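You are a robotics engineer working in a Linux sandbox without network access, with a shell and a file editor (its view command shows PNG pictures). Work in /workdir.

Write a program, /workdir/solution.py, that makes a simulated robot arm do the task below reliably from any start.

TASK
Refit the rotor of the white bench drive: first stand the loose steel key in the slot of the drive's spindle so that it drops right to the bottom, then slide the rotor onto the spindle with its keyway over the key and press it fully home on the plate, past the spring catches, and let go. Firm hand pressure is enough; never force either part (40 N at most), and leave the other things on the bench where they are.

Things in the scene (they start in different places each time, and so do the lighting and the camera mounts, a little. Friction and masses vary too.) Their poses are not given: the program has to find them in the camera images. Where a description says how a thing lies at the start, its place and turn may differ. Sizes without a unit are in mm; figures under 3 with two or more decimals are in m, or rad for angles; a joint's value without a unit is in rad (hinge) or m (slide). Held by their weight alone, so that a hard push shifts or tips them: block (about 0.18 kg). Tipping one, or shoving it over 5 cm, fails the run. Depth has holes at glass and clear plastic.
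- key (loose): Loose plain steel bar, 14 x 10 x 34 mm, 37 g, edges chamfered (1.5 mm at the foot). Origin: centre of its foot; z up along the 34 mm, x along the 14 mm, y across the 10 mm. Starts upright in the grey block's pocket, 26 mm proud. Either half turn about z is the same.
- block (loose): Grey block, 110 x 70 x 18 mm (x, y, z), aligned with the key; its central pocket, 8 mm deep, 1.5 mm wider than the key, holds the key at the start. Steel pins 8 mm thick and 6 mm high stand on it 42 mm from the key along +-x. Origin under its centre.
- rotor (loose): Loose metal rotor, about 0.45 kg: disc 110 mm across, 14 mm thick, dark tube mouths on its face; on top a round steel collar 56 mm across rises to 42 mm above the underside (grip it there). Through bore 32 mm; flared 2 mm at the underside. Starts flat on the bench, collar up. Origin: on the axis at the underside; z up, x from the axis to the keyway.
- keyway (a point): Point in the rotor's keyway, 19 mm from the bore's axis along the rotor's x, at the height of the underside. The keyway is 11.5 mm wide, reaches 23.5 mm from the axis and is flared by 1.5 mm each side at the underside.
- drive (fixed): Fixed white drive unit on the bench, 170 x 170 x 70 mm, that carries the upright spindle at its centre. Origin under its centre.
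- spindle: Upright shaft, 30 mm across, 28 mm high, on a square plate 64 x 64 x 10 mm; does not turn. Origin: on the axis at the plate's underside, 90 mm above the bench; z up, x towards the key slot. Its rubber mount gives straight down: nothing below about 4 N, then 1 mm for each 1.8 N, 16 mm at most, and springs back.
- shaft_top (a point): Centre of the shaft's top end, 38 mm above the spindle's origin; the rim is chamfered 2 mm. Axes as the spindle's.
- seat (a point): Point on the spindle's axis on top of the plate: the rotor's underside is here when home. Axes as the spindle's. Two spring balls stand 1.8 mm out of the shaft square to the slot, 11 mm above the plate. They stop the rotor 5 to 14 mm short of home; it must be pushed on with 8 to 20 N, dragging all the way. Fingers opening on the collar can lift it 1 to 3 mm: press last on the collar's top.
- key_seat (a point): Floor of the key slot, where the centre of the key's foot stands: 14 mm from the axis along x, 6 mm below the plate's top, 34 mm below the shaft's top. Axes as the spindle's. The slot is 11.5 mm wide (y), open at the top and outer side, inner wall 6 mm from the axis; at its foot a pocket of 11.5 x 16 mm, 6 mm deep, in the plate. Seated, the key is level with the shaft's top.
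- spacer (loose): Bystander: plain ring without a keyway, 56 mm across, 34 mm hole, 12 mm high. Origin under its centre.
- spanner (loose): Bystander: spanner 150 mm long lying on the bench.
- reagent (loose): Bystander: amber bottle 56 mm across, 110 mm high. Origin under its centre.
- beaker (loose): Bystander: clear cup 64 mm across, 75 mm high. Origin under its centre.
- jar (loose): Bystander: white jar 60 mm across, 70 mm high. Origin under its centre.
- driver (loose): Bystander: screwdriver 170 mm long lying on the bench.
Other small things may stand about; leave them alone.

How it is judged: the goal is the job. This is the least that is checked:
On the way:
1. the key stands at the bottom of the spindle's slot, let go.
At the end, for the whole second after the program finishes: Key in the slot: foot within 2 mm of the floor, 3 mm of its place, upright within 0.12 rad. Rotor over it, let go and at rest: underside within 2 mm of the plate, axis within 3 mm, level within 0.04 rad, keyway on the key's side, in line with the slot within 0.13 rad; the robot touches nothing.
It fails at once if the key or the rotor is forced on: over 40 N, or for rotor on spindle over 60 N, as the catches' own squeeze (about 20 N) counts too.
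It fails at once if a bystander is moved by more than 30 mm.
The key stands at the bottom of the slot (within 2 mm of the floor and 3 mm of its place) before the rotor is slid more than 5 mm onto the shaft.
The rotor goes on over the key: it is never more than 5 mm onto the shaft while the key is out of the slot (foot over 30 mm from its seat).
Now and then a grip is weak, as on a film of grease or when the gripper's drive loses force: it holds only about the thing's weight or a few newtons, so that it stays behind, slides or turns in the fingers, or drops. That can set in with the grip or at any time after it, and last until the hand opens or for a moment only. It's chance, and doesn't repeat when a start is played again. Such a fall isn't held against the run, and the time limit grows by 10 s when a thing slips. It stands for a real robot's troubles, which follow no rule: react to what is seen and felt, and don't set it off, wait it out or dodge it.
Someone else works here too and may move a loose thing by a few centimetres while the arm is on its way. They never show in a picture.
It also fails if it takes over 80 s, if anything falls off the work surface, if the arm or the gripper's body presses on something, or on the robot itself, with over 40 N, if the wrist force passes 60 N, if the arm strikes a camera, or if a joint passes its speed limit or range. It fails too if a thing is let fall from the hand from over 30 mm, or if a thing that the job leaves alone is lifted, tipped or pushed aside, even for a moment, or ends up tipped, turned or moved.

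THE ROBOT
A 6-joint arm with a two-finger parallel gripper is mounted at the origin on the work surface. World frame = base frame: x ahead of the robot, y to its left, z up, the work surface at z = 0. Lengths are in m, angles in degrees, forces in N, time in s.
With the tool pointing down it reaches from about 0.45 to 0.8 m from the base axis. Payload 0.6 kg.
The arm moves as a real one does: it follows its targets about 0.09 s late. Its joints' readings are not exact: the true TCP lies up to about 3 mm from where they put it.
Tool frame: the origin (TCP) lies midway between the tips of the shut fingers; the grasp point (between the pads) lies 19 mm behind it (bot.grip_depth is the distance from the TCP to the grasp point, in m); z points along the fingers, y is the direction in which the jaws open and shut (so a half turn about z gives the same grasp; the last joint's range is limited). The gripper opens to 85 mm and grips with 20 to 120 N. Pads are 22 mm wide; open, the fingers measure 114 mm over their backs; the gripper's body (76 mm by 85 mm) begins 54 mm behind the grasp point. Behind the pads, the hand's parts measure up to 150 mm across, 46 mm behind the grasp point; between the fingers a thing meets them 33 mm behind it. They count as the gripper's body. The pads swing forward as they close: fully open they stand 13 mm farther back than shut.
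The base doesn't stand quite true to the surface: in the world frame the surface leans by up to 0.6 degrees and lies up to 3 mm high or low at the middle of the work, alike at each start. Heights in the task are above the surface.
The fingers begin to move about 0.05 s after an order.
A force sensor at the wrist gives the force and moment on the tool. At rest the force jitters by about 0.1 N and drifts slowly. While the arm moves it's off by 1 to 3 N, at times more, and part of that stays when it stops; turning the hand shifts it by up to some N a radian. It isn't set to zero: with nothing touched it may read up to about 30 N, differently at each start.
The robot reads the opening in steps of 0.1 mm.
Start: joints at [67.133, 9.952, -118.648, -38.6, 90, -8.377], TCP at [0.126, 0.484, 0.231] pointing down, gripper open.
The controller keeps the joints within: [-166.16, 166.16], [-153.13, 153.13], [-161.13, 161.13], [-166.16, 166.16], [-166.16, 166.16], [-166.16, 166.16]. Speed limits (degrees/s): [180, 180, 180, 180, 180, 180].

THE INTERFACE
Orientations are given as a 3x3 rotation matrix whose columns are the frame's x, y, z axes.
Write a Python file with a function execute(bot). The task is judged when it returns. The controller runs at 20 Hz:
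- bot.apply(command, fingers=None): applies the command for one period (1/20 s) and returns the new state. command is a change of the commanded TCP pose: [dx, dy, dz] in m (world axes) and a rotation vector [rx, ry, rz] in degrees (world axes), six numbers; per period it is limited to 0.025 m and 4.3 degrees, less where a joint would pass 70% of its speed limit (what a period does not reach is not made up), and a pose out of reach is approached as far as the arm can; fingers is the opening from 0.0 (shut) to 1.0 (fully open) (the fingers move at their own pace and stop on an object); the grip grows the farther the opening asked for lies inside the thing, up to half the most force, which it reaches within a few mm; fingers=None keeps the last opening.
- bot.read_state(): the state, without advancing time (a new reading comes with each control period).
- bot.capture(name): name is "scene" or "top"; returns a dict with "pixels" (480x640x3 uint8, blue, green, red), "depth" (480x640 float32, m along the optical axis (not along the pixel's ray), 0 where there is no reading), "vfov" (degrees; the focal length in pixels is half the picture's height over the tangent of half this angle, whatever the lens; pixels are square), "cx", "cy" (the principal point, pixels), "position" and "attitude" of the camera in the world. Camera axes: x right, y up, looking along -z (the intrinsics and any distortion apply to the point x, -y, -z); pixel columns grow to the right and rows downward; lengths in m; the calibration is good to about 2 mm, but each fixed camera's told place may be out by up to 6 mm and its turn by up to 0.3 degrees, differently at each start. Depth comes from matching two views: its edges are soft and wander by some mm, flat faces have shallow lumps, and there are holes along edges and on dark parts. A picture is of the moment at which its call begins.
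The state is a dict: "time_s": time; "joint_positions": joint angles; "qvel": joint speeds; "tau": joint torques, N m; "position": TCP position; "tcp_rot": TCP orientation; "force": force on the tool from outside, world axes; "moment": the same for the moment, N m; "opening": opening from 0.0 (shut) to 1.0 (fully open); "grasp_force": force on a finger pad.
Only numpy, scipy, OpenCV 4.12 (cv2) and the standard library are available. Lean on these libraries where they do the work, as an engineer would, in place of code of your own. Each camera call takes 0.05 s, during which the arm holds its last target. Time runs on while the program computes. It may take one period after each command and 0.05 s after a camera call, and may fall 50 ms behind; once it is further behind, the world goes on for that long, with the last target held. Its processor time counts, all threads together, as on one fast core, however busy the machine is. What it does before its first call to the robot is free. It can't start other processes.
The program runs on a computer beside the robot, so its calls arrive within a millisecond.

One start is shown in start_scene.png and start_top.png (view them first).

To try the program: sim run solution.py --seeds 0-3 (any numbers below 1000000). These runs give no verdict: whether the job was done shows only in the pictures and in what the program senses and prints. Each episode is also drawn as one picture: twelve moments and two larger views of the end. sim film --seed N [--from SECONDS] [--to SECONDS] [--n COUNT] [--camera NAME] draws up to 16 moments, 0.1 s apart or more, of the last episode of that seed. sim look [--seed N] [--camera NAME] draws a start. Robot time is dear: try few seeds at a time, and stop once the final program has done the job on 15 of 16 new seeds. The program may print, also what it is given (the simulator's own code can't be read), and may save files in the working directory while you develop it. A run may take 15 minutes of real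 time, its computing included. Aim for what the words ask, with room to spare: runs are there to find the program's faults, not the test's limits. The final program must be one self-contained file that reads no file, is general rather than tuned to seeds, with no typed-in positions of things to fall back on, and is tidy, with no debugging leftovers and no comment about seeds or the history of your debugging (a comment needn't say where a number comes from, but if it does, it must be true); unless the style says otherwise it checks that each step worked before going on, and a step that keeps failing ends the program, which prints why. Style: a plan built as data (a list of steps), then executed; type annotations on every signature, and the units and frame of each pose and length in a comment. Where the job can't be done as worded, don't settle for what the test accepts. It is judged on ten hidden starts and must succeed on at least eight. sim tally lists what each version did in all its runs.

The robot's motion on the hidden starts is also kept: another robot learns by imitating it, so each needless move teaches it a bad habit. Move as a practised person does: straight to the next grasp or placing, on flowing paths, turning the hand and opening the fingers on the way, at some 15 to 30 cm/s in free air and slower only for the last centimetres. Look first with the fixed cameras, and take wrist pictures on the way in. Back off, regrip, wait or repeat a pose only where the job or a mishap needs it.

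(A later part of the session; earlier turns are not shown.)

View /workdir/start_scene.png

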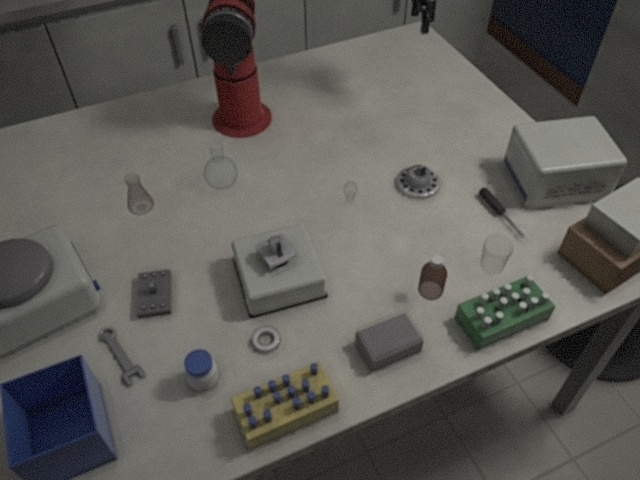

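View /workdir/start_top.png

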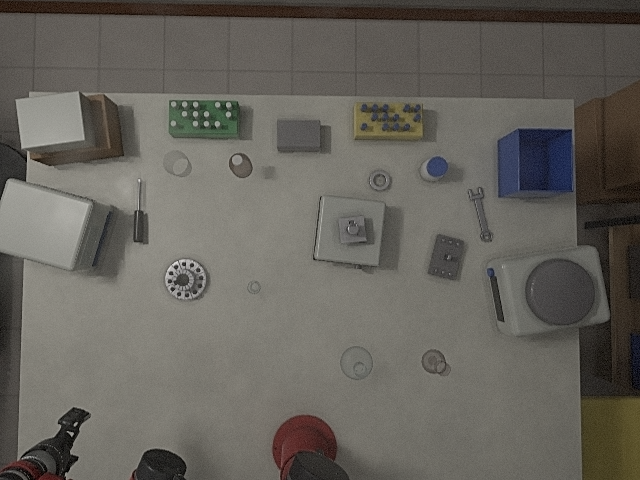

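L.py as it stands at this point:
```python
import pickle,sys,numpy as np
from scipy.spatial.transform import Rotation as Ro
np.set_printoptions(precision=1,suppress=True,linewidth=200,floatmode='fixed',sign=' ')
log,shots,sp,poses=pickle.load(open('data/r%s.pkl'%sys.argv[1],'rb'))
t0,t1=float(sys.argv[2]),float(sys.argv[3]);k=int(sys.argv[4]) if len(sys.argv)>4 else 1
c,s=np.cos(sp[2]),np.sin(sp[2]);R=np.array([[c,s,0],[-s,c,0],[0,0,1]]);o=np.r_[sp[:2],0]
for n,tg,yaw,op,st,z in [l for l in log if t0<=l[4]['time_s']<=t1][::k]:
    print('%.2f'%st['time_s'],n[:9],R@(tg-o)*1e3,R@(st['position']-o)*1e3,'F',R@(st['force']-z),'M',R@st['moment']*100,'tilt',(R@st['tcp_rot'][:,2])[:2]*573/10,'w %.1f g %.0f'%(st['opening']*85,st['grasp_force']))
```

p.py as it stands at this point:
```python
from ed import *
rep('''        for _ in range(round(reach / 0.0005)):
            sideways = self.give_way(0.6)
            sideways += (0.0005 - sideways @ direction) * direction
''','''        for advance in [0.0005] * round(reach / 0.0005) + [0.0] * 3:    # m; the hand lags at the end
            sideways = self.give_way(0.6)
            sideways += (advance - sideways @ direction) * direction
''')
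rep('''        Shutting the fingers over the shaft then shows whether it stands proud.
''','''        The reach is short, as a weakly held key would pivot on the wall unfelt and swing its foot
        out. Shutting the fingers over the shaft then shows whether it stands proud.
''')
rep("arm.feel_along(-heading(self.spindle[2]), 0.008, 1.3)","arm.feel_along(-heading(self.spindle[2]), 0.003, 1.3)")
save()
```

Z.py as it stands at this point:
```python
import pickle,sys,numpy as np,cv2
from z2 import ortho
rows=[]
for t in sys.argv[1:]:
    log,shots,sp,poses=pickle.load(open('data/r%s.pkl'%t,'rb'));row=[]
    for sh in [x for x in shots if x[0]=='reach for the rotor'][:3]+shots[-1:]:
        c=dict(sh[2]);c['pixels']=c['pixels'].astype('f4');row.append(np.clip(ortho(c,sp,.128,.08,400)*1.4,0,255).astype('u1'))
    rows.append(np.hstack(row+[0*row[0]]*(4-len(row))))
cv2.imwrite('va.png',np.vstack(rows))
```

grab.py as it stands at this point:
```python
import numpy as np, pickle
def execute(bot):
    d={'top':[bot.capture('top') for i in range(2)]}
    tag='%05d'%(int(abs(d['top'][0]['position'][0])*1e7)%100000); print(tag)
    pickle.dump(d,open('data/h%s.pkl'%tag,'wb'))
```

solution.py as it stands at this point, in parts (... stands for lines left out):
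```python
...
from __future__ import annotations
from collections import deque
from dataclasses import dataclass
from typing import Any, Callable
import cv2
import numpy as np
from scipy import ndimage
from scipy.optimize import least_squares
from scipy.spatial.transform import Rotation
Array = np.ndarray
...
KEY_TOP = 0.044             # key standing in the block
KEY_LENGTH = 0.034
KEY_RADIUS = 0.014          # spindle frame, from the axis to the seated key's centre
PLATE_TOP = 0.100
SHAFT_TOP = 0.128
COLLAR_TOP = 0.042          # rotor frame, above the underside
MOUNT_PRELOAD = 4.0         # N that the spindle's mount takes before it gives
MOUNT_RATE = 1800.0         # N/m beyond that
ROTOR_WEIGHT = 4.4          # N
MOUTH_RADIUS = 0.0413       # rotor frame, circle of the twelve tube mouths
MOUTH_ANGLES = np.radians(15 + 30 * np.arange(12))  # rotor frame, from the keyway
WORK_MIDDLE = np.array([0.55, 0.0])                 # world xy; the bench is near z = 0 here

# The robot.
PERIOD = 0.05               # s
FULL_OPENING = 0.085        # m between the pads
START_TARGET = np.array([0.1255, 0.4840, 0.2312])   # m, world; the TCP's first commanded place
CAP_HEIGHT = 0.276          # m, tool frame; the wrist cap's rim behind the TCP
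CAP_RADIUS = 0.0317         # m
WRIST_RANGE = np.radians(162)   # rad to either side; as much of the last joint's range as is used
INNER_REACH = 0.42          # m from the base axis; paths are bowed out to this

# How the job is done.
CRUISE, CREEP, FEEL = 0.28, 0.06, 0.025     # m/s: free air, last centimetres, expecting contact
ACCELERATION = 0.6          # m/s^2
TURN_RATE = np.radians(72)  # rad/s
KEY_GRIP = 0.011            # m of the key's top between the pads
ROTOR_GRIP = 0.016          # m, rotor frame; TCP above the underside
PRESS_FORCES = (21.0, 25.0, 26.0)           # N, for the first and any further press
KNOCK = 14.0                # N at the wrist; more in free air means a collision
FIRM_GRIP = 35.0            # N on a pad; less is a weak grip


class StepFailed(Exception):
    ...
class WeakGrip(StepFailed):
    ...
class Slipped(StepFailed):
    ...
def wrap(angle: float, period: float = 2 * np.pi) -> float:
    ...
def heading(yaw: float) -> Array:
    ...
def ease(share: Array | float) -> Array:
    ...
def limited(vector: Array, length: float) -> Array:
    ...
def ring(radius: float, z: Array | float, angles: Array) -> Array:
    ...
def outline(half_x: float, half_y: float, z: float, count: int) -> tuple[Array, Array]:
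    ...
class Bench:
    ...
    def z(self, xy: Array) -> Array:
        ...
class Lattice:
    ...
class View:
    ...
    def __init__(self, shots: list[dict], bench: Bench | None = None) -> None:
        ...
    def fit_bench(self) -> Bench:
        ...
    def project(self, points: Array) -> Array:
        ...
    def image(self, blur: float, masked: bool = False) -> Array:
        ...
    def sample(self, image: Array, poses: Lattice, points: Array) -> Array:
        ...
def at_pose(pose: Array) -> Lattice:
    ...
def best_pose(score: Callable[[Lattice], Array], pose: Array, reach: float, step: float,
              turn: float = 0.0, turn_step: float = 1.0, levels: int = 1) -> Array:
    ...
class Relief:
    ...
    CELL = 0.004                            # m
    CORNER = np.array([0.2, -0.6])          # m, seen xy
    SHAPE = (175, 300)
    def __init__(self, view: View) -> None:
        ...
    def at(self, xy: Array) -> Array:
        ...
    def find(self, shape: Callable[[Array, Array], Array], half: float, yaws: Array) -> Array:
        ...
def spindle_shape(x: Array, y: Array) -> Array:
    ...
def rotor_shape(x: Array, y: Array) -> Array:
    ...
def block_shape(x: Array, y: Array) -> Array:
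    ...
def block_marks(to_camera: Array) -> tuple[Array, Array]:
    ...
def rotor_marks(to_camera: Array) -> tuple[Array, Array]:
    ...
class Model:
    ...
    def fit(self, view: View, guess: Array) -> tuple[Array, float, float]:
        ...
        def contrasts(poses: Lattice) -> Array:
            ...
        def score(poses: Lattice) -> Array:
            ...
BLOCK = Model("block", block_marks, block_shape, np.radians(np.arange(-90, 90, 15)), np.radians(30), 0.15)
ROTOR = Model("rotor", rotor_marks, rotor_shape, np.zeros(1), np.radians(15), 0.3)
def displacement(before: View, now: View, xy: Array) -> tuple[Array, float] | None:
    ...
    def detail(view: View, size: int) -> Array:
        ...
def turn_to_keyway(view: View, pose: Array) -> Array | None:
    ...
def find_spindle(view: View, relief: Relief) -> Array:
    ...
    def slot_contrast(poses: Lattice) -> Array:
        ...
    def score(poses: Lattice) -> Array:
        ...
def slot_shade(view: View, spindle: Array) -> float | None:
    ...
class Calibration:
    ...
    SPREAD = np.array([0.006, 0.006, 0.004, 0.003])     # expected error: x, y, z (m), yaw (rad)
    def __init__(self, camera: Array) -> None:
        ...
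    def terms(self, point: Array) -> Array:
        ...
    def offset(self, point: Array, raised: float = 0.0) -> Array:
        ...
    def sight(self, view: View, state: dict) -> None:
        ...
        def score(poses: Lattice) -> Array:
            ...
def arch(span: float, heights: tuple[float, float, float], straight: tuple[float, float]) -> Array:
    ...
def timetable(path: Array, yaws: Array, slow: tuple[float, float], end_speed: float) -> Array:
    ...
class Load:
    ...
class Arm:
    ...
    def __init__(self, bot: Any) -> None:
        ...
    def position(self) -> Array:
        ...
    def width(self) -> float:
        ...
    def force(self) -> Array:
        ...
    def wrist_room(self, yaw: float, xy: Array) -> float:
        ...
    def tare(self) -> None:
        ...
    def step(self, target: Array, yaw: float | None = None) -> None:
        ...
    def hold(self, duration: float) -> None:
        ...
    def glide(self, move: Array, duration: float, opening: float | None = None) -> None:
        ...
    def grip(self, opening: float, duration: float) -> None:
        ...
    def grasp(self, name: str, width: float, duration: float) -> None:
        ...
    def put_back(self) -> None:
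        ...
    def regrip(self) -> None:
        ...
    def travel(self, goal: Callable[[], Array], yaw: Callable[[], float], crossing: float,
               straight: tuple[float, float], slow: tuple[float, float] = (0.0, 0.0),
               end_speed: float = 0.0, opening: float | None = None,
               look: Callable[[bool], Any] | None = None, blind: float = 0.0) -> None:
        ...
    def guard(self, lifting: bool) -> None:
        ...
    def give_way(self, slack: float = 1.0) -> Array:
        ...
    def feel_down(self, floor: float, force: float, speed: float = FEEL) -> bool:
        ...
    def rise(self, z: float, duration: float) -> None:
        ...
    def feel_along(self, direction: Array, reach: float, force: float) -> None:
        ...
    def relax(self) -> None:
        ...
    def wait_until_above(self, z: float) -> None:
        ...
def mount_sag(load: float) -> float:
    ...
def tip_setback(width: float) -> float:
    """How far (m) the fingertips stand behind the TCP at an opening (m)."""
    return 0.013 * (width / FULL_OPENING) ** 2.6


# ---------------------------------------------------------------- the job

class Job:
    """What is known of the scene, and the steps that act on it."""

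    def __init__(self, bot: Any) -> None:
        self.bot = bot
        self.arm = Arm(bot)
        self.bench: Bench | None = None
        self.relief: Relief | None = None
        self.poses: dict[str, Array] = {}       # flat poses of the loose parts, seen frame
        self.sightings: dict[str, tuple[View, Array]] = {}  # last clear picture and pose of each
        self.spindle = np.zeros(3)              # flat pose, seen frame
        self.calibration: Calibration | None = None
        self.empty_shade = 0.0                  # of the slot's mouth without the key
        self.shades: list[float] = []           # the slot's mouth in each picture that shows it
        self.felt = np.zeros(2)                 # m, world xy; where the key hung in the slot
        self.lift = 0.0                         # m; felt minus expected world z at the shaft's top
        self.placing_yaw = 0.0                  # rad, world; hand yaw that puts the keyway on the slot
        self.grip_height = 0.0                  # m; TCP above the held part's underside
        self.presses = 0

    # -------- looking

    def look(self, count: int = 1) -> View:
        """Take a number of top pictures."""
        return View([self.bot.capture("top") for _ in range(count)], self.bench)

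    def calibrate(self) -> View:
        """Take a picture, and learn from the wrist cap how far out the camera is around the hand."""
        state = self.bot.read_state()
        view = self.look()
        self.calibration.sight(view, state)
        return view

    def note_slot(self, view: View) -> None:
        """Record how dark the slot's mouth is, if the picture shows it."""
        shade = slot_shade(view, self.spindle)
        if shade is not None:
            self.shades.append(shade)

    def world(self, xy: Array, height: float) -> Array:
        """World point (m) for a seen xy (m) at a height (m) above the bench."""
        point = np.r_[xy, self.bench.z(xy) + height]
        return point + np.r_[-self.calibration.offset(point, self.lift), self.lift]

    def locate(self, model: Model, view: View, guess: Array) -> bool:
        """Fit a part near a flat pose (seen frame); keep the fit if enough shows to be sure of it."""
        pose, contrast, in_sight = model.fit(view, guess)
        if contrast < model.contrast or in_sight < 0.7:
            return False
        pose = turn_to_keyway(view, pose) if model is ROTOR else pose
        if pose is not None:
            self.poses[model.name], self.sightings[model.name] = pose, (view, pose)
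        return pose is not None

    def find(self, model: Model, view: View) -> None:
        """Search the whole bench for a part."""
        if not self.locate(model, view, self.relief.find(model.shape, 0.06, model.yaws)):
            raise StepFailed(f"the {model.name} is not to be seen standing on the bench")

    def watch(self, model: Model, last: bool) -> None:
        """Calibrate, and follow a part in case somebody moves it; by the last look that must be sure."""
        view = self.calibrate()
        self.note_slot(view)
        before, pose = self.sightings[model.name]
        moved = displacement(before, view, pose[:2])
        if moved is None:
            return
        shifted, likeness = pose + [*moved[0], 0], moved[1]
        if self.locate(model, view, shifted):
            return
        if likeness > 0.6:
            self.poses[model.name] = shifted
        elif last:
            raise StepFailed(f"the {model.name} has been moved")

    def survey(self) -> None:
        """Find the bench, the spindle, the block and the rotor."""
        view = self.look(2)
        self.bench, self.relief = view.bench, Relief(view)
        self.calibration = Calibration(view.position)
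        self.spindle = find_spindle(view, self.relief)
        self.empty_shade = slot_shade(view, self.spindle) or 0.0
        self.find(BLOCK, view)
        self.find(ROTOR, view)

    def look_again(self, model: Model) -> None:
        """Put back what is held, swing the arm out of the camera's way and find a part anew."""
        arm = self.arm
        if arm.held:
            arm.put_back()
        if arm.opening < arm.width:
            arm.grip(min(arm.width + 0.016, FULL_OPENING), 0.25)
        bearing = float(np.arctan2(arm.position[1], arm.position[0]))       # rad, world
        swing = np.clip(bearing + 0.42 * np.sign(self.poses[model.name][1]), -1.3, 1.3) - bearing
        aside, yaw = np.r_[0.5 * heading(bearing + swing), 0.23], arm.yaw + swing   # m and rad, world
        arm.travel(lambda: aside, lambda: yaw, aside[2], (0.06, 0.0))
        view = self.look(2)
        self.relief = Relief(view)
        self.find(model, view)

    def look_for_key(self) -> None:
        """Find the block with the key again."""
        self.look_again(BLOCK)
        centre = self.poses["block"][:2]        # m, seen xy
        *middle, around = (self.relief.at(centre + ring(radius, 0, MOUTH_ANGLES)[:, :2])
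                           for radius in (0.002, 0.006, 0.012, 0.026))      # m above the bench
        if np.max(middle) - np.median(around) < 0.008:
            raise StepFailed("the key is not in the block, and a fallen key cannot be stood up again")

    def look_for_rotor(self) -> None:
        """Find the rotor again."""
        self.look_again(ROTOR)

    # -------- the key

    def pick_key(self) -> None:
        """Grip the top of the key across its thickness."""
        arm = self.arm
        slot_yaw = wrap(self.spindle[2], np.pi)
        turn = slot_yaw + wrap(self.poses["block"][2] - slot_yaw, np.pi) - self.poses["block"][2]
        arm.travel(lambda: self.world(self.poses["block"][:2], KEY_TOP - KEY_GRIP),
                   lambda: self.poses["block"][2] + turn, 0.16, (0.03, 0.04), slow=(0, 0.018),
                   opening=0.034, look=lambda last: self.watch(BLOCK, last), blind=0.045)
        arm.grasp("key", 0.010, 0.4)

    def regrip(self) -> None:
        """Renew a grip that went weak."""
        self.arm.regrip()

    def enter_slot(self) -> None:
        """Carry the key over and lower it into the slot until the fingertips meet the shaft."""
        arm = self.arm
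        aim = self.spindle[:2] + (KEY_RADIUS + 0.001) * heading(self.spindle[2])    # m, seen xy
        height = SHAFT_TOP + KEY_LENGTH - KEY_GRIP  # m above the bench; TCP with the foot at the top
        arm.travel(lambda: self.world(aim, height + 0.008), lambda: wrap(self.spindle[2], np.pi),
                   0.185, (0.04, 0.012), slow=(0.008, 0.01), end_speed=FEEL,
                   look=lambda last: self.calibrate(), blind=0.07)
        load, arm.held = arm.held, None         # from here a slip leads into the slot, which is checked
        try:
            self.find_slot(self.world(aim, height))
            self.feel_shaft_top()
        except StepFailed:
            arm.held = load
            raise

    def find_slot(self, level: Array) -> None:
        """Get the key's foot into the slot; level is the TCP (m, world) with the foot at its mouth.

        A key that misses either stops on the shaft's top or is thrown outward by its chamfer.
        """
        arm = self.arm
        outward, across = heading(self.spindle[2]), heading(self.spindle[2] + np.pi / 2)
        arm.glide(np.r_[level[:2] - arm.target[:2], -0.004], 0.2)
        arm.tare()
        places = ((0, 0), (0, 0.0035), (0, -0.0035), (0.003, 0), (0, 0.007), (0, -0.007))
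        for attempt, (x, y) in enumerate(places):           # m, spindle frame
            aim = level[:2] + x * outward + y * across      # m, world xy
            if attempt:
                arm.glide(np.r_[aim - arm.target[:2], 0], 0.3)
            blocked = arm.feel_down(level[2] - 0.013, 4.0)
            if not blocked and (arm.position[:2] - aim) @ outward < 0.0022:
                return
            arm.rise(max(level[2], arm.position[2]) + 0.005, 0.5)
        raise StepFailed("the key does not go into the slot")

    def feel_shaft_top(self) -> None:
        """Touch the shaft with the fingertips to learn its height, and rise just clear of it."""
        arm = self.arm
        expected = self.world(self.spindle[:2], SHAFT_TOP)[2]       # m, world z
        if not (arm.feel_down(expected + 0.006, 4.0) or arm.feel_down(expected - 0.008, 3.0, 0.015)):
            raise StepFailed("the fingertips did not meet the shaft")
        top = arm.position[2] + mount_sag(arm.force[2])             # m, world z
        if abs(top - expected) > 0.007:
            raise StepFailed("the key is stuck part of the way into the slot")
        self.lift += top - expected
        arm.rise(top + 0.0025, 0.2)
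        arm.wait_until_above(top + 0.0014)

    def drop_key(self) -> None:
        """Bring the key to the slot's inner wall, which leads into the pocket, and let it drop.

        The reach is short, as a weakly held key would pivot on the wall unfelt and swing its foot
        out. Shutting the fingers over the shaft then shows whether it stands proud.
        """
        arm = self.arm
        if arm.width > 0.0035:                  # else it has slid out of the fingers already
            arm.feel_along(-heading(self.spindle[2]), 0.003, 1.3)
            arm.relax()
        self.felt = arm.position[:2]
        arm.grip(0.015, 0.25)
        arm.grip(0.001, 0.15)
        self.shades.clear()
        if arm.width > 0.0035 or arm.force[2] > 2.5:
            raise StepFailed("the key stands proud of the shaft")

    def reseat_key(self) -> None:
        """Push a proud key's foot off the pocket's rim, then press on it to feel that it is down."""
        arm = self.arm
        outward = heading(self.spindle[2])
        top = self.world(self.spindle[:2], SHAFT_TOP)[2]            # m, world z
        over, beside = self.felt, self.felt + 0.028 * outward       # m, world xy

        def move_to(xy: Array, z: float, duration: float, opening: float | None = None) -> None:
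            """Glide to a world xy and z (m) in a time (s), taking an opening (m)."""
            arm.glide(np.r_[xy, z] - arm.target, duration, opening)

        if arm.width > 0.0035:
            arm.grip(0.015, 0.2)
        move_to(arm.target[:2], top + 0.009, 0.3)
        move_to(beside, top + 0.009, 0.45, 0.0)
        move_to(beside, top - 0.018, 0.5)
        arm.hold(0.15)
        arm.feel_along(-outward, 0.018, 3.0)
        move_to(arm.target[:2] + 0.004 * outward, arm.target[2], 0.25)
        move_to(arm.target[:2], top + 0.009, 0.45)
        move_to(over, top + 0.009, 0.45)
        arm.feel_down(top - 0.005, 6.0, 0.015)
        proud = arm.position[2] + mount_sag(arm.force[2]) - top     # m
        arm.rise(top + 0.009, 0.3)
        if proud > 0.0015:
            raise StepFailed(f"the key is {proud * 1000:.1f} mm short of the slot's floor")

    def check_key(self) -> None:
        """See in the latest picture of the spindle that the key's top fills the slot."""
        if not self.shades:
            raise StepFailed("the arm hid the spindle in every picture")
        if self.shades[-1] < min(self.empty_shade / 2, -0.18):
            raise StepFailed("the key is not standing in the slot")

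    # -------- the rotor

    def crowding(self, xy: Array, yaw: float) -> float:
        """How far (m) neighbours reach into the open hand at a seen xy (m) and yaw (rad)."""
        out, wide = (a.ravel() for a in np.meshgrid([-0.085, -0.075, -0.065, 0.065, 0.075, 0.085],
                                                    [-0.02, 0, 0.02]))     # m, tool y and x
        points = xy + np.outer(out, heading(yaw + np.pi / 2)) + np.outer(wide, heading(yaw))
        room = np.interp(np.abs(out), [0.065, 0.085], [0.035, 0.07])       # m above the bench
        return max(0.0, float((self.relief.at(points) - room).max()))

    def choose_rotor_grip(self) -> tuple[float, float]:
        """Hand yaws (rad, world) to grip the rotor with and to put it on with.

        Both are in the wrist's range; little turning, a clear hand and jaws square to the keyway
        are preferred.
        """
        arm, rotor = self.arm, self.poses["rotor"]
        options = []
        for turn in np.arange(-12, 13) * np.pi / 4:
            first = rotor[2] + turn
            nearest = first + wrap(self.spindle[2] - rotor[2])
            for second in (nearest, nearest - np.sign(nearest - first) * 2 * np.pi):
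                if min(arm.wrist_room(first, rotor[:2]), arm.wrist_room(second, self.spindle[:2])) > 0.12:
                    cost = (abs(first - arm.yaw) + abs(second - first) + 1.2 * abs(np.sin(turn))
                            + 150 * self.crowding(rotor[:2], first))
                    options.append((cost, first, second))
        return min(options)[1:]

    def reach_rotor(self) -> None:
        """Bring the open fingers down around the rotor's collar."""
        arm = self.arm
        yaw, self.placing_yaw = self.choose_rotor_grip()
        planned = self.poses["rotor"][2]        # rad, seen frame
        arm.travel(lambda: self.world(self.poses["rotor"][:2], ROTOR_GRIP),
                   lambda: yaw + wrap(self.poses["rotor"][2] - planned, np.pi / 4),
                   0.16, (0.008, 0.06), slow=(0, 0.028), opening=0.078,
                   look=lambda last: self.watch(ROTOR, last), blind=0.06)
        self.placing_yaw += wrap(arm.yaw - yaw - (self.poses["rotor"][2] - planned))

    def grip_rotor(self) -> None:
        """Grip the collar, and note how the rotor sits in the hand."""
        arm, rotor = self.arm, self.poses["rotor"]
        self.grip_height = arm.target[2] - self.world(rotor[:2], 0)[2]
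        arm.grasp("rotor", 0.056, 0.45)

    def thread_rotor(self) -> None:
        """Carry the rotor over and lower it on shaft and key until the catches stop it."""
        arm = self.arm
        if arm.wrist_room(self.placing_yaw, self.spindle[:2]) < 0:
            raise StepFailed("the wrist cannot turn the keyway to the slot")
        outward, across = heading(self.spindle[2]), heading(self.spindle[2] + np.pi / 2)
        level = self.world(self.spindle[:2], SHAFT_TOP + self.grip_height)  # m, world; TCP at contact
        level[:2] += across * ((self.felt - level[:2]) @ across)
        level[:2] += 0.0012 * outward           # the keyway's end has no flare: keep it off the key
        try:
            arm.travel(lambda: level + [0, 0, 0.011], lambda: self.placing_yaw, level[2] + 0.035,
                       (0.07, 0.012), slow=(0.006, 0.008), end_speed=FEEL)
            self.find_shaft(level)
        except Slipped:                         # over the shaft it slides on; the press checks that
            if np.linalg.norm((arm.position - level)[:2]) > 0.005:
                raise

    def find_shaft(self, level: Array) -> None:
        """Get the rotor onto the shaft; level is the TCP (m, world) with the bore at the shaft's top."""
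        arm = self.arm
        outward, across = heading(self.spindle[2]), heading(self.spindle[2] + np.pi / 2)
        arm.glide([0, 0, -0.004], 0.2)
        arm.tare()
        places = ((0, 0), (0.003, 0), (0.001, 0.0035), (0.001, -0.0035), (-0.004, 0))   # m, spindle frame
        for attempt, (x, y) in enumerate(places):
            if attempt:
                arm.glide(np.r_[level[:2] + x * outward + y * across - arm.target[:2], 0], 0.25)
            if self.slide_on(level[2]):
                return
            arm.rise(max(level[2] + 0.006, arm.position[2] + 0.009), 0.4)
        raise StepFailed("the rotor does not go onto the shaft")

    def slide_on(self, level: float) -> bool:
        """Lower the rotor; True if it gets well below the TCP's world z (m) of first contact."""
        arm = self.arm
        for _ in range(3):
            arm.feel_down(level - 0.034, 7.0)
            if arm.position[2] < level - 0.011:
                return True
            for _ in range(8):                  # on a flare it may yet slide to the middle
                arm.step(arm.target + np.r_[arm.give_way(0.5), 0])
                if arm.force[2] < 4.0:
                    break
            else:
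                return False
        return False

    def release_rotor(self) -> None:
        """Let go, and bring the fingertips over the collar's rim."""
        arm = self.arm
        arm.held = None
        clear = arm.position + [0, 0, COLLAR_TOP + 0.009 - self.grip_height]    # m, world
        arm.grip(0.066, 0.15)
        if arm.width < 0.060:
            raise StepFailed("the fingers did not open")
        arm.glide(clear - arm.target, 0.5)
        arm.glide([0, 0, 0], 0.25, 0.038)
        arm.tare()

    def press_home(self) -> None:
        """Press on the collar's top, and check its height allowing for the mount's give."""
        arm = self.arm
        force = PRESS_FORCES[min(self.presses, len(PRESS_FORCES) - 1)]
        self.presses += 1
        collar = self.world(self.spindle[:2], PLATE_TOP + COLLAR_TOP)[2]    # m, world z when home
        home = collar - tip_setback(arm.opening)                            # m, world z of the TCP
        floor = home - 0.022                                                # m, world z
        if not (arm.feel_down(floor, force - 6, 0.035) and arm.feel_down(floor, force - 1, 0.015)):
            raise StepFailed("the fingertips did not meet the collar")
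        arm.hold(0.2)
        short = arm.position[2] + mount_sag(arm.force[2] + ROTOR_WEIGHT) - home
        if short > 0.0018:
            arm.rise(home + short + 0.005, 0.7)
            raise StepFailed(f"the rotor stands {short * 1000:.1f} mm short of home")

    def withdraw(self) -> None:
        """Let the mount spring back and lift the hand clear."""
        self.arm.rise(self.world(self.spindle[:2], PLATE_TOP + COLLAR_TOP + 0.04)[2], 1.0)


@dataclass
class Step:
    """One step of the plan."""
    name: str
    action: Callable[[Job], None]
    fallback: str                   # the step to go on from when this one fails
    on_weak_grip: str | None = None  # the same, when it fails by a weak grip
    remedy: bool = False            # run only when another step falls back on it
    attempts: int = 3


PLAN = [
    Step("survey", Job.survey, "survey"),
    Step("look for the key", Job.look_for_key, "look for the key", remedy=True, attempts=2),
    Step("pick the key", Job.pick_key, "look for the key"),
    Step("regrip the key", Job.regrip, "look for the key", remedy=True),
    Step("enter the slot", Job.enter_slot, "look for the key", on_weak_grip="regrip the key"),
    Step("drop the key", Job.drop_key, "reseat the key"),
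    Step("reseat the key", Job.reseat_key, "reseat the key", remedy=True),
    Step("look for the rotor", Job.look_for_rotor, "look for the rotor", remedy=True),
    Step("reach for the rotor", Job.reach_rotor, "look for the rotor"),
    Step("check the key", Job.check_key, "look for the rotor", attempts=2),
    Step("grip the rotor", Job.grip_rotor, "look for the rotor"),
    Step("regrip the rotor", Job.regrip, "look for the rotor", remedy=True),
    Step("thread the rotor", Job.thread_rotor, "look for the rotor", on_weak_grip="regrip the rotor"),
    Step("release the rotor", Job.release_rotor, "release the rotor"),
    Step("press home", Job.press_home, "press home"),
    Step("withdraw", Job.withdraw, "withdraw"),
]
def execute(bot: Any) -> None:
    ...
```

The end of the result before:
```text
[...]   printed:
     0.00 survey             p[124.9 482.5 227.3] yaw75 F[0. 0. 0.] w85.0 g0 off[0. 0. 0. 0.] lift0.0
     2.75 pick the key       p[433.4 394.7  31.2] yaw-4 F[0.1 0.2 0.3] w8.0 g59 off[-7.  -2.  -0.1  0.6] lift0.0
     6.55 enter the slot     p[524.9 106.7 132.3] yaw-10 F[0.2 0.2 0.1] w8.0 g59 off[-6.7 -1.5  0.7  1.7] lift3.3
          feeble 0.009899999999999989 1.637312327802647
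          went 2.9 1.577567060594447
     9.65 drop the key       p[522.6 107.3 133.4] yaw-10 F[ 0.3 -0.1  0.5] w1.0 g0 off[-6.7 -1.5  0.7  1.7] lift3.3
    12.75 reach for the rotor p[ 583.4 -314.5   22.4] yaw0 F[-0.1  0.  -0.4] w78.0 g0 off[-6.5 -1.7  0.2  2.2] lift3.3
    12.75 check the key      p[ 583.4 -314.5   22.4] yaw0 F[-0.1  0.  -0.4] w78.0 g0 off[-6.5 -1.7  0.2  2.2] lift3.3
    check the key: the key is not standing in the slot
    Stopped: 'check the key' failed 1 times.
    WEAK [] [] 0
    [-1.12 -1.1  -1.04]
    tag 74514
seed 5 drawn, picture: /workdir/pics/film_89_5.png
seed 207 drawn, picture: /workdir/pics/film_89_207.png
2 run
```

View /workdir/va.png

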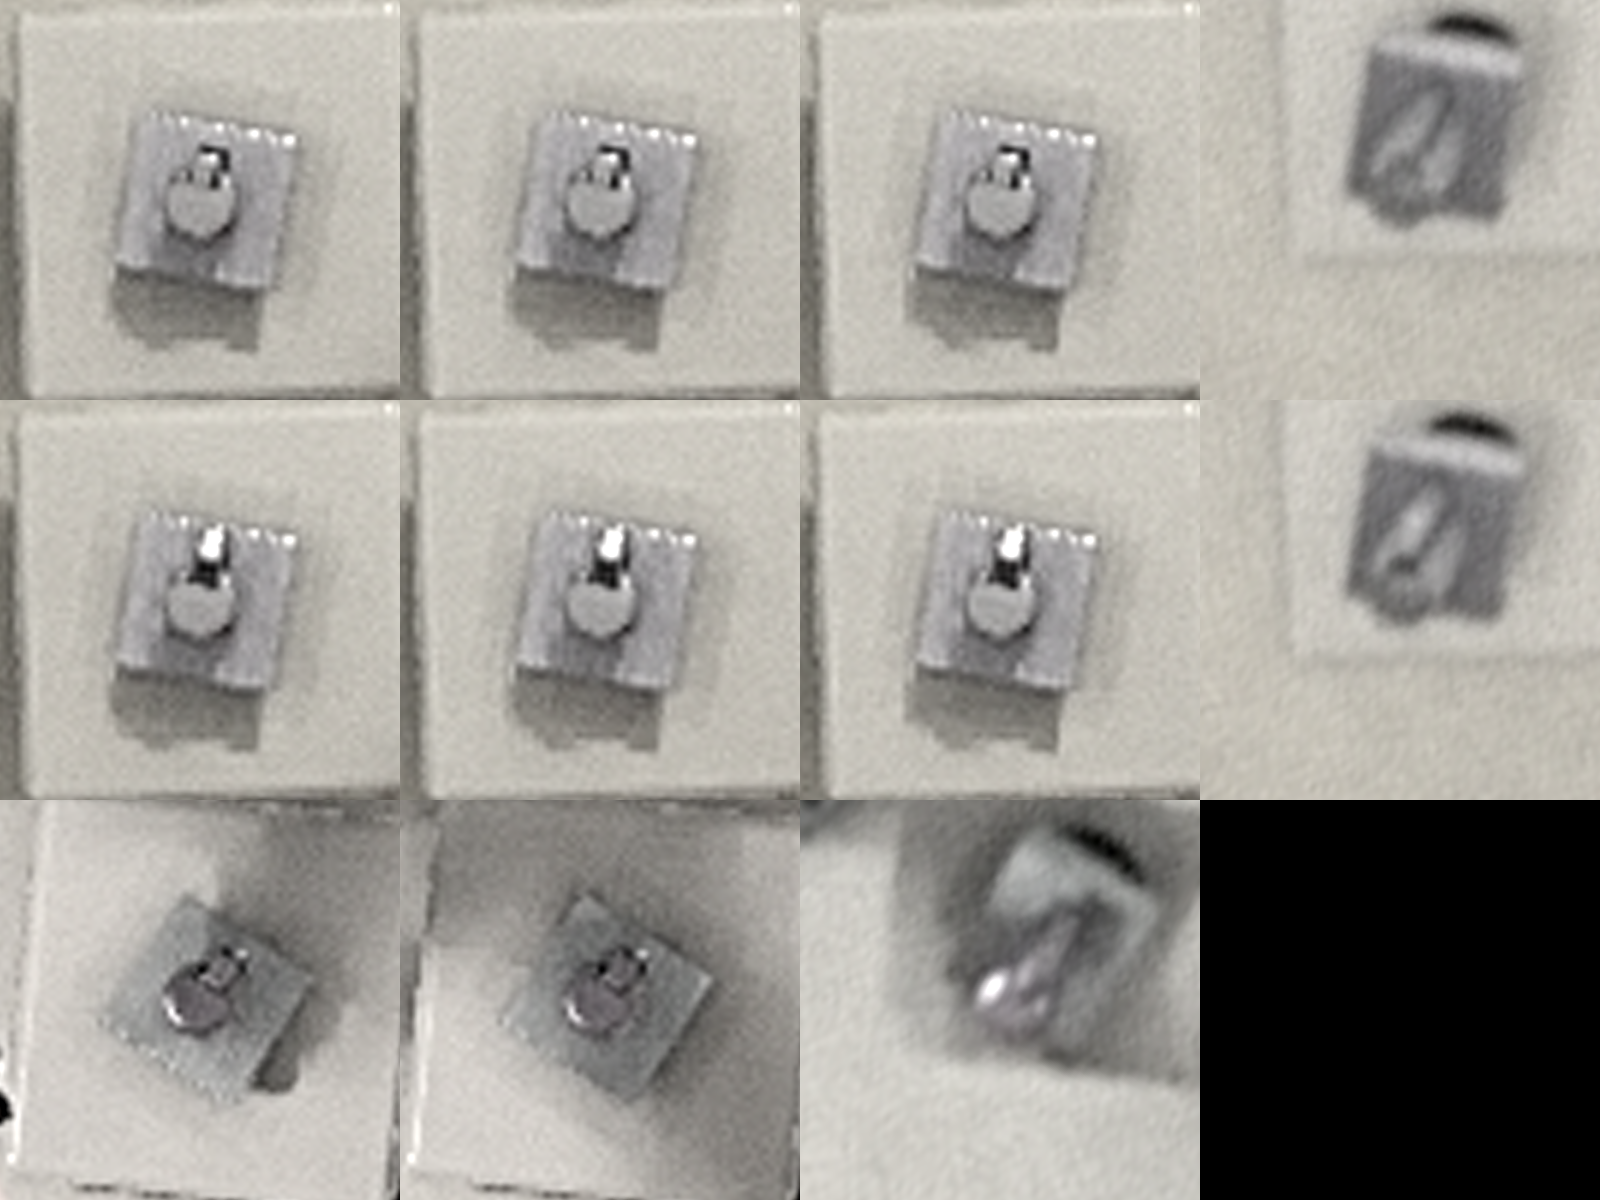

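```bash
cd /workdir && python3 L.py 74514 8.5 10.0; sim film --seed 207 --from 9.0 --to 10.5 --n 16 --camera scene; sim film --help
```

```text
8.50 drop the  [  21.5    2.7  133.2] [  21.6    2.7  133.4] F [ 0.2 -0.2  0.3] M [-17.4  -3.8   6.3] tilt [ 0.0  0.0] w 9.9 g 4
8.55 drop the  [  21.5    2.7  133.2] [  21.6    2.7  133.4] F [ 0.0 -0.1  0.1] M [-16.3  -4.7   6.5] tilt [ 0.0  0.0] w 9.9 g 2
8.60 drop the  [  21.0    2.7  133.2] [  21.6    2.7  133.3] F [ 0.3  0.2  0.0] M [-17.6  -4.4   6.2] tilt [ 0.0 -0.0] w 9.9 g 2
8.65 drop the  [  20.5    2.7  133.2] [  21.6    2.7  133.5] F [ 0.1 -0.0 -0.3] M [-17.6  -3.7   6.8] tilt [ 0.0  0.0] w 9.9 g 2
8.70 drop the  [  20.0    2.7  133.2] [  21.5    2.6  133.7] F [ 0.4 -0.1  0.3] M [-17.1  -6.0   7.4] tilt [ 0.0  0.0] w 9.9 g 2
8.75 drop the  [  19.5    2.7  133.2] [  21.0    2.5  133.7] F [ 0.3 -0.3  0.5] M [-17.1  -4.8   5.2] tilt [ 0.0  0.0] w 9.9 g 2
8.80 drop the  [  19.0    2.7  133.2] [  20.3    2.4  133.5] F [ 0.1 -0.3  0.1] M [-17.1  -3.2   5.6] tilt [ 0.0 -0.0] w 9.9 g 2
8.85 drop the  [  18.5    2.7  133.2] [  19.7    2.4  133.4] F [ 0.5 -0.4  0.1] M [-17.6  -4.0   6.5] tilt [-0.0 -0.0] w 9.9 g 2
8.90 drop the  [  18.5    2.7  133.2] [  19.2    2.4  133.4] F [-0.1 -0.3  0.0] M [-17.9  -2.9   6.6] tilt [-0.0 -0.0] w 9.9 g 2
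8.95 drop the  [  18.5    2.7  133.2] [  18.8    2.5  133.4] F [ 0.2 -0.2  0.2] M [-17.2  -2.5   6.6] tilt [-0.0 -0.0] w 9.9 g 2
9.00 drop the  [  18.5    2.7  133.2] [  18.7    2.5  133.4] F [ 0.4 -0.3 -0.0] M [-17.1  -1.9   7.1] tilt [-0.0 -0.0] w 9.9 g 2
9.05 drop the  [  18.5    2.7  133.2] [  18.7    2.6  133.4] F [-0.1 -0.3  0.1] M [-16.3  -2.8   6.3] tilt [ 0.0 -0.0] w 9.9 g 2
9.10 drop the  [  18.5    2.7  133.2] [  18.8    2.6  133.5] F [ 0.2  0.2  0.3] M [-17.0  -2.9   6.9] tilt [ 0.0  0.0] w 10.9 g 0
9.15 drop the  [  18.5    2.7  133.2] [  18.9    2.7  133.6] F [ 0.1 -0.1  0.7] M [-17.4  -3.7   6.9] tilt [ 0.0  0.0] w 11.9 g 0
9.20 drop the  [  18.5    2.7  133.2] [  18.8    2.7  133.5] F [ 0.3  0.1  0.5] M [-17.3  -2.0   7.0] tilt [ 0.0  0.0] w 12.9 g 0
9.25 drop the  [  18.5    2.7  133.2] [  18.7    2.7  133.5] F [ 0.1 -0.2  0.5] M [-16.8  -3.3   6.8] tilt [ 0.0  0.0] w 14.0 g 0
9.30 drop the  [  18.5    2.7  133.2] [  18.7    2.7  133.5] F [ 0.2 -0.3  0.5] M [-17.5  -4.2   6.3] tilt [ 0.0  0.0] w 15.0 g 0
9.35 drop the  [  18.5    2.7  133.2] [  18.7    2.7  133.5] F [-0.1 -0.2  0.7] M [-16.8  -3.7   7.0] tilt [ 0.0  0.0] w 15.0 g 0
9.40 drop the  [  18.5    2.7  133.2] [  18.7    2.7  133.4] F [ 0.2 -0.1  0.5] M [-16.7  -2.8   6.5] tilt [ 0.0  0.0] w 15.0 g 0
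9.45 drop the  [  18.5    2.7  133.2] [  18.7    2.7  133.4] F [ 0.3 -0.0  0.5] M [-16.7  -3.4   6.4] tilt [ 0.0  0.0] w 10.8 g 0
9.50 drop the  [  18.5    2.7  133.2] [  18.6    2.7  133.4] F [-0.1 -0.1  0.5] M [-17.6  -4.1   6.6] tilt [ 0.0  0.0] w 6.1 g 0
9.55 drop the  [  18.5    2.7  133.2] [  18.6    2.7  133.4] F [-0.2  0.2  0.4] M [-16.9  -3.4   6.6] tilt [ 0.0  0.0] w 1.5 g 0
9.60 drop the  [  18.5    2.7  133.2] [  18.6    2.7  133.4] F [ 0.2 -0.0  0.5] M [-15.8  -3.8   6.6] tilt [ 0.0  0.0] w 1.0 g 0
9.65 drop the  [  18.5    2.7  133.2] [  18.6    2.7  133.4] F [ 0.3 -0.1  0.5] M [-15.9  -3.5   5.9] tilt [ 0.0  0.0] w 1.0 g 0
9.70 reach for [  18.5    2.7  134.5] [  18.6    2.7  133.4] F [ 0.3  0.1  0.1] M [-17.8  -3.7   5.8] tilt [ 0.0  0.0] w 1.0 g 0
9.75 reach for [  18.5    2.7  136.3] [  18.4    2.6  133.6] F [ 0.3 -0.1 -0.3] M [-16.5  -5.1   6.1] tilt [-0.0 -0.0] w 1.7 g 0
9.80 reach for [  18.5    2.7  139.9] [  17.8    2.5  134.5] F [ 0.3  0.1 -0.4] M [-17.2  -4.0   6.6] tilt [-0.1 -0.0] w 1.9 g 0
9.85 reach for [  18.7    2.1  143.6] [  17.2    2.4  136.5] F [-0.0  0.3 -0.8] M [-17.0  -1.9   5.6] tilt [-0.2 -0.0] w 2.5 g 0
9.90 reach for [ 19.4  -0.2 146.3] [  17.5    2.4  140.3] F [-0.2  0.3 -0.7] M [-15.0  -1.5   6.7] tilt [-0.2 -0.0] w 3.1 g 0
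9.95 reach for [ 20.6  -4.4 148.8] [  18.7    1.9  144.8] F [-0.4  1.7  0.5] M [-9.7 -3.2  5.7] tilt [ 0.0  0.0] w 3.6 g 0
10.00 reach for [ 22.3 -10.2 151.1] [ 20.1  -0.9 148.3] F [ 0.5  0.6 -0.1] M [-10.1  -3.4   5.9] tilt [ 0.1  0.1] w 4.8 g 0
picture: /workdir/pics/part_1_207.png
usage: sim film [-h] [--seed SEED] [--from START] [--to STOP] [--n N]
                [--camera CAMERA]

options:
  -h, --help       show this help message and exit
  --seed SEED
  --from START
  --to STOP
  --n N
  --camera CAMERA
```

```bash
cd /workdir && cat > W2.py <<'E'
import pickle,glob,os,numpy as np
from solution import *
np.set_printoptions(precision=2,suppress=True,linewidth=200)
S=[]
for f in sorted(glob.glob('data/h*.pkl')+glob.glob('data/g*.pkl')):
    d=pickle.load(open(f,'rb'))
    def tops(x):
        if isinstance(x,dict) and 'depth' in x: return [x] if x['attitude'][2,2]>.9 else []
        if isinstance(x,dict): x=list(x.values())
        return [t for y in x for t in tops(y)] if isinstance(x,(list,tuple)) else []
    v=View(tops(d)[:2]);S.append([*v.bench.slope*1e3,v.bench.depth_bias*1e3,*v.position*1e3])
S=np.array(S);print(len(S),'mean',S.mean(0),'std',S.std(0),'min',S.min(0),'max',S.max(0))
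for f in sorted(glob.glob('data/r*.pkl'),key=os.path.getmtime):
    log,shots,sp,poses=pickle.load(open(f,'rb'))
    v=View([s[2] for s in shots[:2]])
    e=[l for l in log if l[0]=='enter the slot']
    top=e[-1][1][2]-.0025
    print(f,'top %.1f'%(top*1e3-128),'lift %.1f'%((top-.128-v.bench.z(sp[:2]))*1e3),'lift(mean slope) %.1f'%(top*1e3-128-(sp[:2]-WORK_MIDDLE)@S.mean(0)[:2]),'sp',sp[:2],'blk',poses['block'][:2],'slope',v.bench.slope*1e3,'bias %.1f'%(v.bench.depth_bias*1e3))
E
python3 W2.py
```

```text
42 mean [   0.16   -4.73    1.58  482.53    3.47 1255.62] std [ 2.27  2.43  4.84 12.84 10.31 12.11] min [  -3.63   -9.98   -8.32  461.89  -16.95 1233.88] max [   5.23    0.32   12.41  503.16   22.34 1274.97]
data/r81349.pkl top 2.8 lift 2.2 lift(mean slope) 2.4 sp [ 0.6  -0.08] blk [ 0.49 -0.32] slope [ 0.28 -8.  ] bias 2.9
data/r40534.pkl top 2.4 lift 2.1 lift(mean slope) 2.2 sp [ 0.61 -0.03] blk [ 0.52 -0.31] slope [ 3.11 -4.16] bias 6.4
data/r41052.pkl top 2.7 lift 2.6 lift(mean slope) 2.6 sp [ 0.55 -0.01] blk [ 0.57 -0.38] slope [-0.76 -5.68] bias -4.2
data/r53361.pkl top 2.4 lift 2.6 lift(mean slope) 2.7 sp [0.57 0.06] blk [0.47 0.27] slope [-0.55 -2.48] bias -7.0
data/r05539.pkl top 3.1 lift 3.1 lift(mean slope) 2.6 sp [ 0.51 -0.09] blk [0.41 0.3 ] slope [ 0.7  -0.05] bias -3.1
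data/r18873.pkl top 2.4 lift 1.8 lift(mean slope) 2.1 sp [ 0.64 -0.06] blk [0.47 0.36] slope [ 4.27 -4.82] bias -8.3
data/r06365.pkl top 3.5 lift 2.9 lift(mean slope) 3.0 sp [ 0.5  -0.12] blk [0.49 0.37] slope [-2.08 -5.11] bias -2.2
data/r40421.pkl top 3.1 lift 2.8 lift(mean slope) 2.8 sp [ 0.66 -0.06] blk [ 0.53 -0.39] slope [ 0.99 -4.43] bias -4.5
data/r21583.pkl top 2.3 lift 2.4 lift(mean slope) 2.8 sp [0.58 0.1 ] blk [0.53 0.37] slope [ 2.67 -1.55] bias -3.7
data/r87325.pkl top 2.4 lift 2.6 lift(mean slope) 2.6 sp [0.54 0.05] blk [0.37 0.31] slope [ 7.51 -2.21] bias 10.7
data/r27882.pkl top 2.7 lift 2.8 lift(mean slope) 3.0 sp [0.57 0.06] blk [0.49 0.26] slope [-2.3  -1.05] bias -5.0
data/r14338.pkl top 3.0 lift 3.3 lift(mean slope) 3.2 sp [0.51 0.05] blk [ 0.58 -0.22] slope [ 1.01 -6.38] bias 7.1
data/r11879.pkl top 2.9 lift 3.0 lift(mean slope) 3.2 sp [0.48 0.06] blk [ 0.52 -0.29] slope [-1.25 -3.5 ] bias 12.4
data/r74514.pkl top 2.7 lift 3.3 lift(mean slope) 3.2 sp [0.5  0.11] blk [0.43 0.39] slope [-1.09 -6.19] bias 3.3
data/r45601.pkl top 2.0 lift 2.5 lift(mean slope) 2.6 sp [0.47 0.14] blk [ 0.39 -0.29] slope [-0.97 -4.02] bias -4.5
```

```bash
cd /workdir && cp solution.py old.py && cat > p.py <<'E'
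from ed import *
rep('''WORK_MIDDLE = np.array([0.55, 0.0])                 # world xy; the bench is near z = 0 here

# The robot.
''','''WORK_MIDDLE = np.array([0.55, 0.0])                 # world xy; bench heights are referred to it

# The robot.
BASE_SUNK = 0.0026          # m that the base stands below the bench's middle, measured by touch
''')
rep("KEY_GRIP = 0.011            # m of the key's top between the pads",
    "KEY_GRIP = 0.007            # m of the key's top between the pads; it falls as far when let go")
rep("self.lift = 0.0                         # m; felt minus expected world z at the shaft's top",
    "self.lift = BASE_SUNK                   # m, world z of the bench's middle; felt anew at the shaft")
rep("arm.feel_down(expected + 0.006, 4.0)","arm.feel_down(expected + 0.004, 4.0)")
rep('''        The reach is short, as a weakly held key would pivot on the wall unfelt and swing its foot
        out. Shutting the fingers over the shaft then shows whether it stands proud.
''','''        The reach is short, as a weakly held key could pivot on the wall unfelt, and so is the fall,
        as a hard landing can tip it outward. Shutting the fingers shows whether it stands proud.
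''')
rep('''        self.felt = arm.position[:2]
        arm.grip(0.015, 0.25)
''','''        self.felt = arm.position[:2]
        arm.glide([0, 0, -0.0018], 0.15)
        arm.grip(0.015, 0.25)
''')
between("    def reseat_key(self)","    # -------- the rotor",'''    def return_to_key(self) -> None:
        """Bring the shut fingers back over the slot."""
        above = np.r_[self.felt, self.world(self.spindle[:2], SHAFT_TOP + 0.012)[2]]    # m, world
        self.arm.travel(lambda: above, lambda: wrap(self.spindle[2], np.pi), 0.185, (0.07, 0.01))
        self.arm.grip(0.0, 0.4)

    def reseat_key(self) -> None:
        """Push a proud or leaning key in from outside, then press on it to feel that it is down."""
        arm = self.arm
        outward = heading(self.spindle[2])
        top = self.world(self.spindle[:2], SHAFT_TOP)[2]            # m, world z
        over, beside = self.felt, self.felt + 0.046 * outward       # m, world xy

        def move_to(xy: Array, z: float, duration: float, opening: float | None = None) -> None:
            """Glide to a world xy and z (m) in a time (s), taking an opening (m)."""
            arm.glide(np.r_[xy, z] - arm.target, duration, opening)

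        if arm.width > 0.0035:
            arm.grip(0.015, 0.2)
        move_to(arm.target[:2], top + 0.009, 0.3)
        move_to(beside, top + 0.009, 0.55, 0.0)
        move_to(beside, top - 0.018, 0.5)
        arm.hold(0.15)
        arm.tare()
        arm.feel_along(-outward, 0.036, 3.0)
        move_to(arm.target[:2] + 0.004 * outward, arm.target[2], 0.25)
        move_to(arm.target[:2], top + 0.009, 0.45)
        move_to(over, top + 0.009, 0.45)
        arm.feel_down(top - 0.005, 6.0, 0.015)
        proud = arm.position[2] + mount_sag(arm.force[2]) - top     # m
        arm.rise(top + 0.009, 0.3)
        self.shades.clear()
        if proud > 0.0015:
            raise StepFailed(f"the key is {proud * 1000:.1f} mm short of the slot's floor")

    def check_view(self) -> None:
        """Make sure that some picture since the key went in shows the spindle."""
        if not self.shades:
            raise StepFailed("the arm hid the spindle in every picture")

    def check_key(self) -> None:
        """See in the latest picture of the spindle that the key's top fills the slot."""
        if self.shades[-1] < min(self.empty_shade / 2, -0.18):
            raise StepFailed("the key is not standing in the slot")

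''')
rep('''    Step("reseat the key", Job.reseat_key''','''    Step("return to the key", Job.return_to_key, "return to the key", remedy=True, then="reseat the key"),
    Step("reseat the key", Job.reseat_key''')
rep('''    Step("check the key", Job.check_key, "look for the rotor", attempts=2),
''','''    Step("check the view", Job.check_view, "look for the rotor", attempts=2),
    Step("check the key", Job.check_key, "return to the key", attempts=2),
''')
save()
E
python3 p.py; cat ed.py; grep -n "def reseat_key" -B8 solution.py; grep -n "the rotor$" solution.py
```

```text
s=open('solution.py').read()
def between(a,b,new):
    global s
    i=s.index(a);j=s.index(b,i);s=s[:i]+new+s[j:]
def rep(a,b):
    global s
    assert s.count(a)==1,(a,s.count(a));s=s.replace(a,b)
def save(): open('solution.py','w').write(s)
923-            raise StepFailed("the key stands proud of the shaft")
924-
925-    def return_to_key(self) -> None:
926-        """Bring the shut fingers back over the slot."""
927-        above = np.r_[self.felt, self.world(self.spindle[:2], SHAFT_TOP + 0.012)[2]]    # m, world
928-        self.arm.travel(lambda: above, lambda: wrap(self.spindle[2], np.pi), 0.185, (0.07, 0.01))
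929-        self.arm.grip(0.0, 0.4)
930-
931:    def reseat_key(self) -> None:
970:    # -------- the rotor
```

```bash
cd /workdir && cat > p.py <<'E'
from ed import *
between("    def return_to_key(self)","    def reseat_key(self)","")
rep('''    def check_view(self)''','''    def return_to_key(self) -> None:
        """Bring the fingers back over the slot and reseat the key."""
        above = np.r_[self.felt, self.world(self.spindle[:2], SHAFT_TOP + 0.012)[2]]    # m, world
        self.arm.travel(lambda: above, lambda: wrap(self.spindle[2], np.pi), 0.185, (0.07, 0.01),
                        opening=0.0)
        self.reseat_key()

    def check_view(self)''')
rep('''Job.return_to_key, "return to the key", remedy=True, then="reseat the key"),''','''Job.return_to_key, "reseat the key", remedy=True),''')
save()
E
python3 p.py
# reproduce the leaning key: long drop, feeble grip
python3 - <<'E'
t=open('devtail.txt').read()
t=t.replace("    try: _exec(B)","""    ofa=Arm.feel_along;once=[]
    def fa(a,d,r,f):
        if not once:
            once.append(1)
            for o in np.arange(.0080,.0104,.0001):
                a.opening=o;a.hold(.1)
                if a.state['grasp_force']<2.5: break
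        p=a.position;ofa(a,d,r,f);print('      went %.1f'%((a.position-p)[:2]@d*1e3),a.state['grasp_force'])
    Arm.feel_along=fa
    try: _exec(B)""").replace("tag='%05d'","print(np.round(j.shades,2));tag='%05d'")
s=open('solution.py').read().replace("BASE_SUNK = 0.0026","BASE_SUNK = 0.0").replace("KEY_GRIP = 0.007","KEY_GRIP = 0.011").replace("expected + 0.004, 4.0","expected + 0.006, 4.0").replace("        arm.glide([0, 0, -0.0018], 0.15)\n","")
open('inj.py','w').write(s+t)
E
sim run inj.py --seeds 207; python3 Z.py 74514
```

```text
seed 207: ran (34.8 s)
  peaks (forces smoothed over 0.04 s; joint_speed as a share of its limit): {'wrist_N': 22.16, 'joint_speed': 0.29}; upsets: ['rotor was moved 16 mm at 10.8 s']
  printed:
     0.00 survey             p[124.9 482.5 227.3] yaw75 F[0. 0. 0.] w85.0 g0 off[0. 0. 0. 0.] lift0.0
     2.75 pick the key       p[433.4 394.7  31.2] yaw-4 F[0.1 0.2 0.3] w8.0 g59 off[-7.  -2.  -0.1  0.6] lift0.0
     6.55 enter the slot     p[524.9 106.7 132.3] yaw-10 F[0.2 0.2 0.1] w8.0 g59 off[-6.7 -1.5  0.7  1.7] lift3.3
          went 2.9 1.577567060594447
     9.65 drop the key       p[522.6 107.3 133.4] yaw-10 F[ 0.3 -0.1  0.5] w1.0 g0 off[-6.7 -1.5  0.7  1.7] lift3.3
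    12.75 reach for the rotor p[ 583.4 -314.5   22.4] yaw0 F[-0.1  0.  -0.4] w78.0 g0 off[-6.5 -1.7  0.2  2.2] lift3.3
    12.75 check the view     p[ 583.4 -314.5   22.4] yaw0 F[-0.1  0.  -0.4] w78.0 g0 off[-6.5 -1.7  0.2  2.2] lift3.3
    12.75 check the key      p[ 583.4 -314.5   22.4] yaw0 F[-0.1  0.  -0.4] w78.0 g0 off[-6.5 -1.7  0.2  2.2] lift3.3
    check the key: the key is not standing in the slot
          went 27.3 2.2676204664458055
    22.30 return to the key  p[520.8 107.  134.6] yaw-10 F[-0.7  0.2 -0.5] w0.0 g0 off[-6.5 -1.7  0.2  2.2] lift3.3
    25.20 reach for the rotor p[ 583.3 -314.9   22.3] yaw1 F[ 0.4  0.3 -3.6] w78.0 g0 off[-6.4 -1.7  0.1  2.2] lift3.3
    25.20 check the view     p[ 583.3 -314.9   22.3] yaw1 F[ 0.4  0.3 -3.6] w78.0 g0 off[-6.4 -1.7  0.1  2.2] lift3.3
    25.20 check the key      p[ 583.3 -314.9   22.3] yaw1 F[ 0.4  0.3 -3.6] w78.0 g0 off[-6.4 -1.7  0.1  2.2] lift3.3
    25.70 grip the rotor     p[ 584.3 -315.7   22.1] yaw1 F[-0.1 -0.6  2. ] w53.8 g64 off[-6.4 -1.7  0.1  2.2] lift3.3
          slide True shift 0.4 -0.4 depth 18.6 shade -0.47 [-0.04 -0.04 -0.03]
    29.80 thread the rotor   p[512.  108.6 128.1] yaw125 F[-3.6 -1.2  7.2] w53.8 g65 off[-6.4 -1.7  0.1  2.2] lift3.3
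    30.85 release the rotor  p[511.7 108.6 163.1] yaw125 F[ 0.1  0.  -0.3] w44.3 g0 off[-6.4 -1.7  0.1  2.2] lift3.3
          short -1.0 at 26.2 N
    32.40 press home         p[512.9 108.2 129.8] yaw125 F[-2.5  0.3 21.8] w38.1 g11 off[-6.4 -1.7  0.1  2.2] lift3.3
    33.40 withdraw           p[511.9 108.2 183. ] yaw125 F[-0.1  0.3 -0.3] w37.9 g0 off[-6.4 -1.7  0.1  2.2] lift3.3
    The key is seated and the rotor is home.
    WEAK [] [] 0
    [-0.04 -0.04 -0.03]
    tag 74514
seed 207 drawn, picture: /workdir/pics/film_90_207.png
1 run
```

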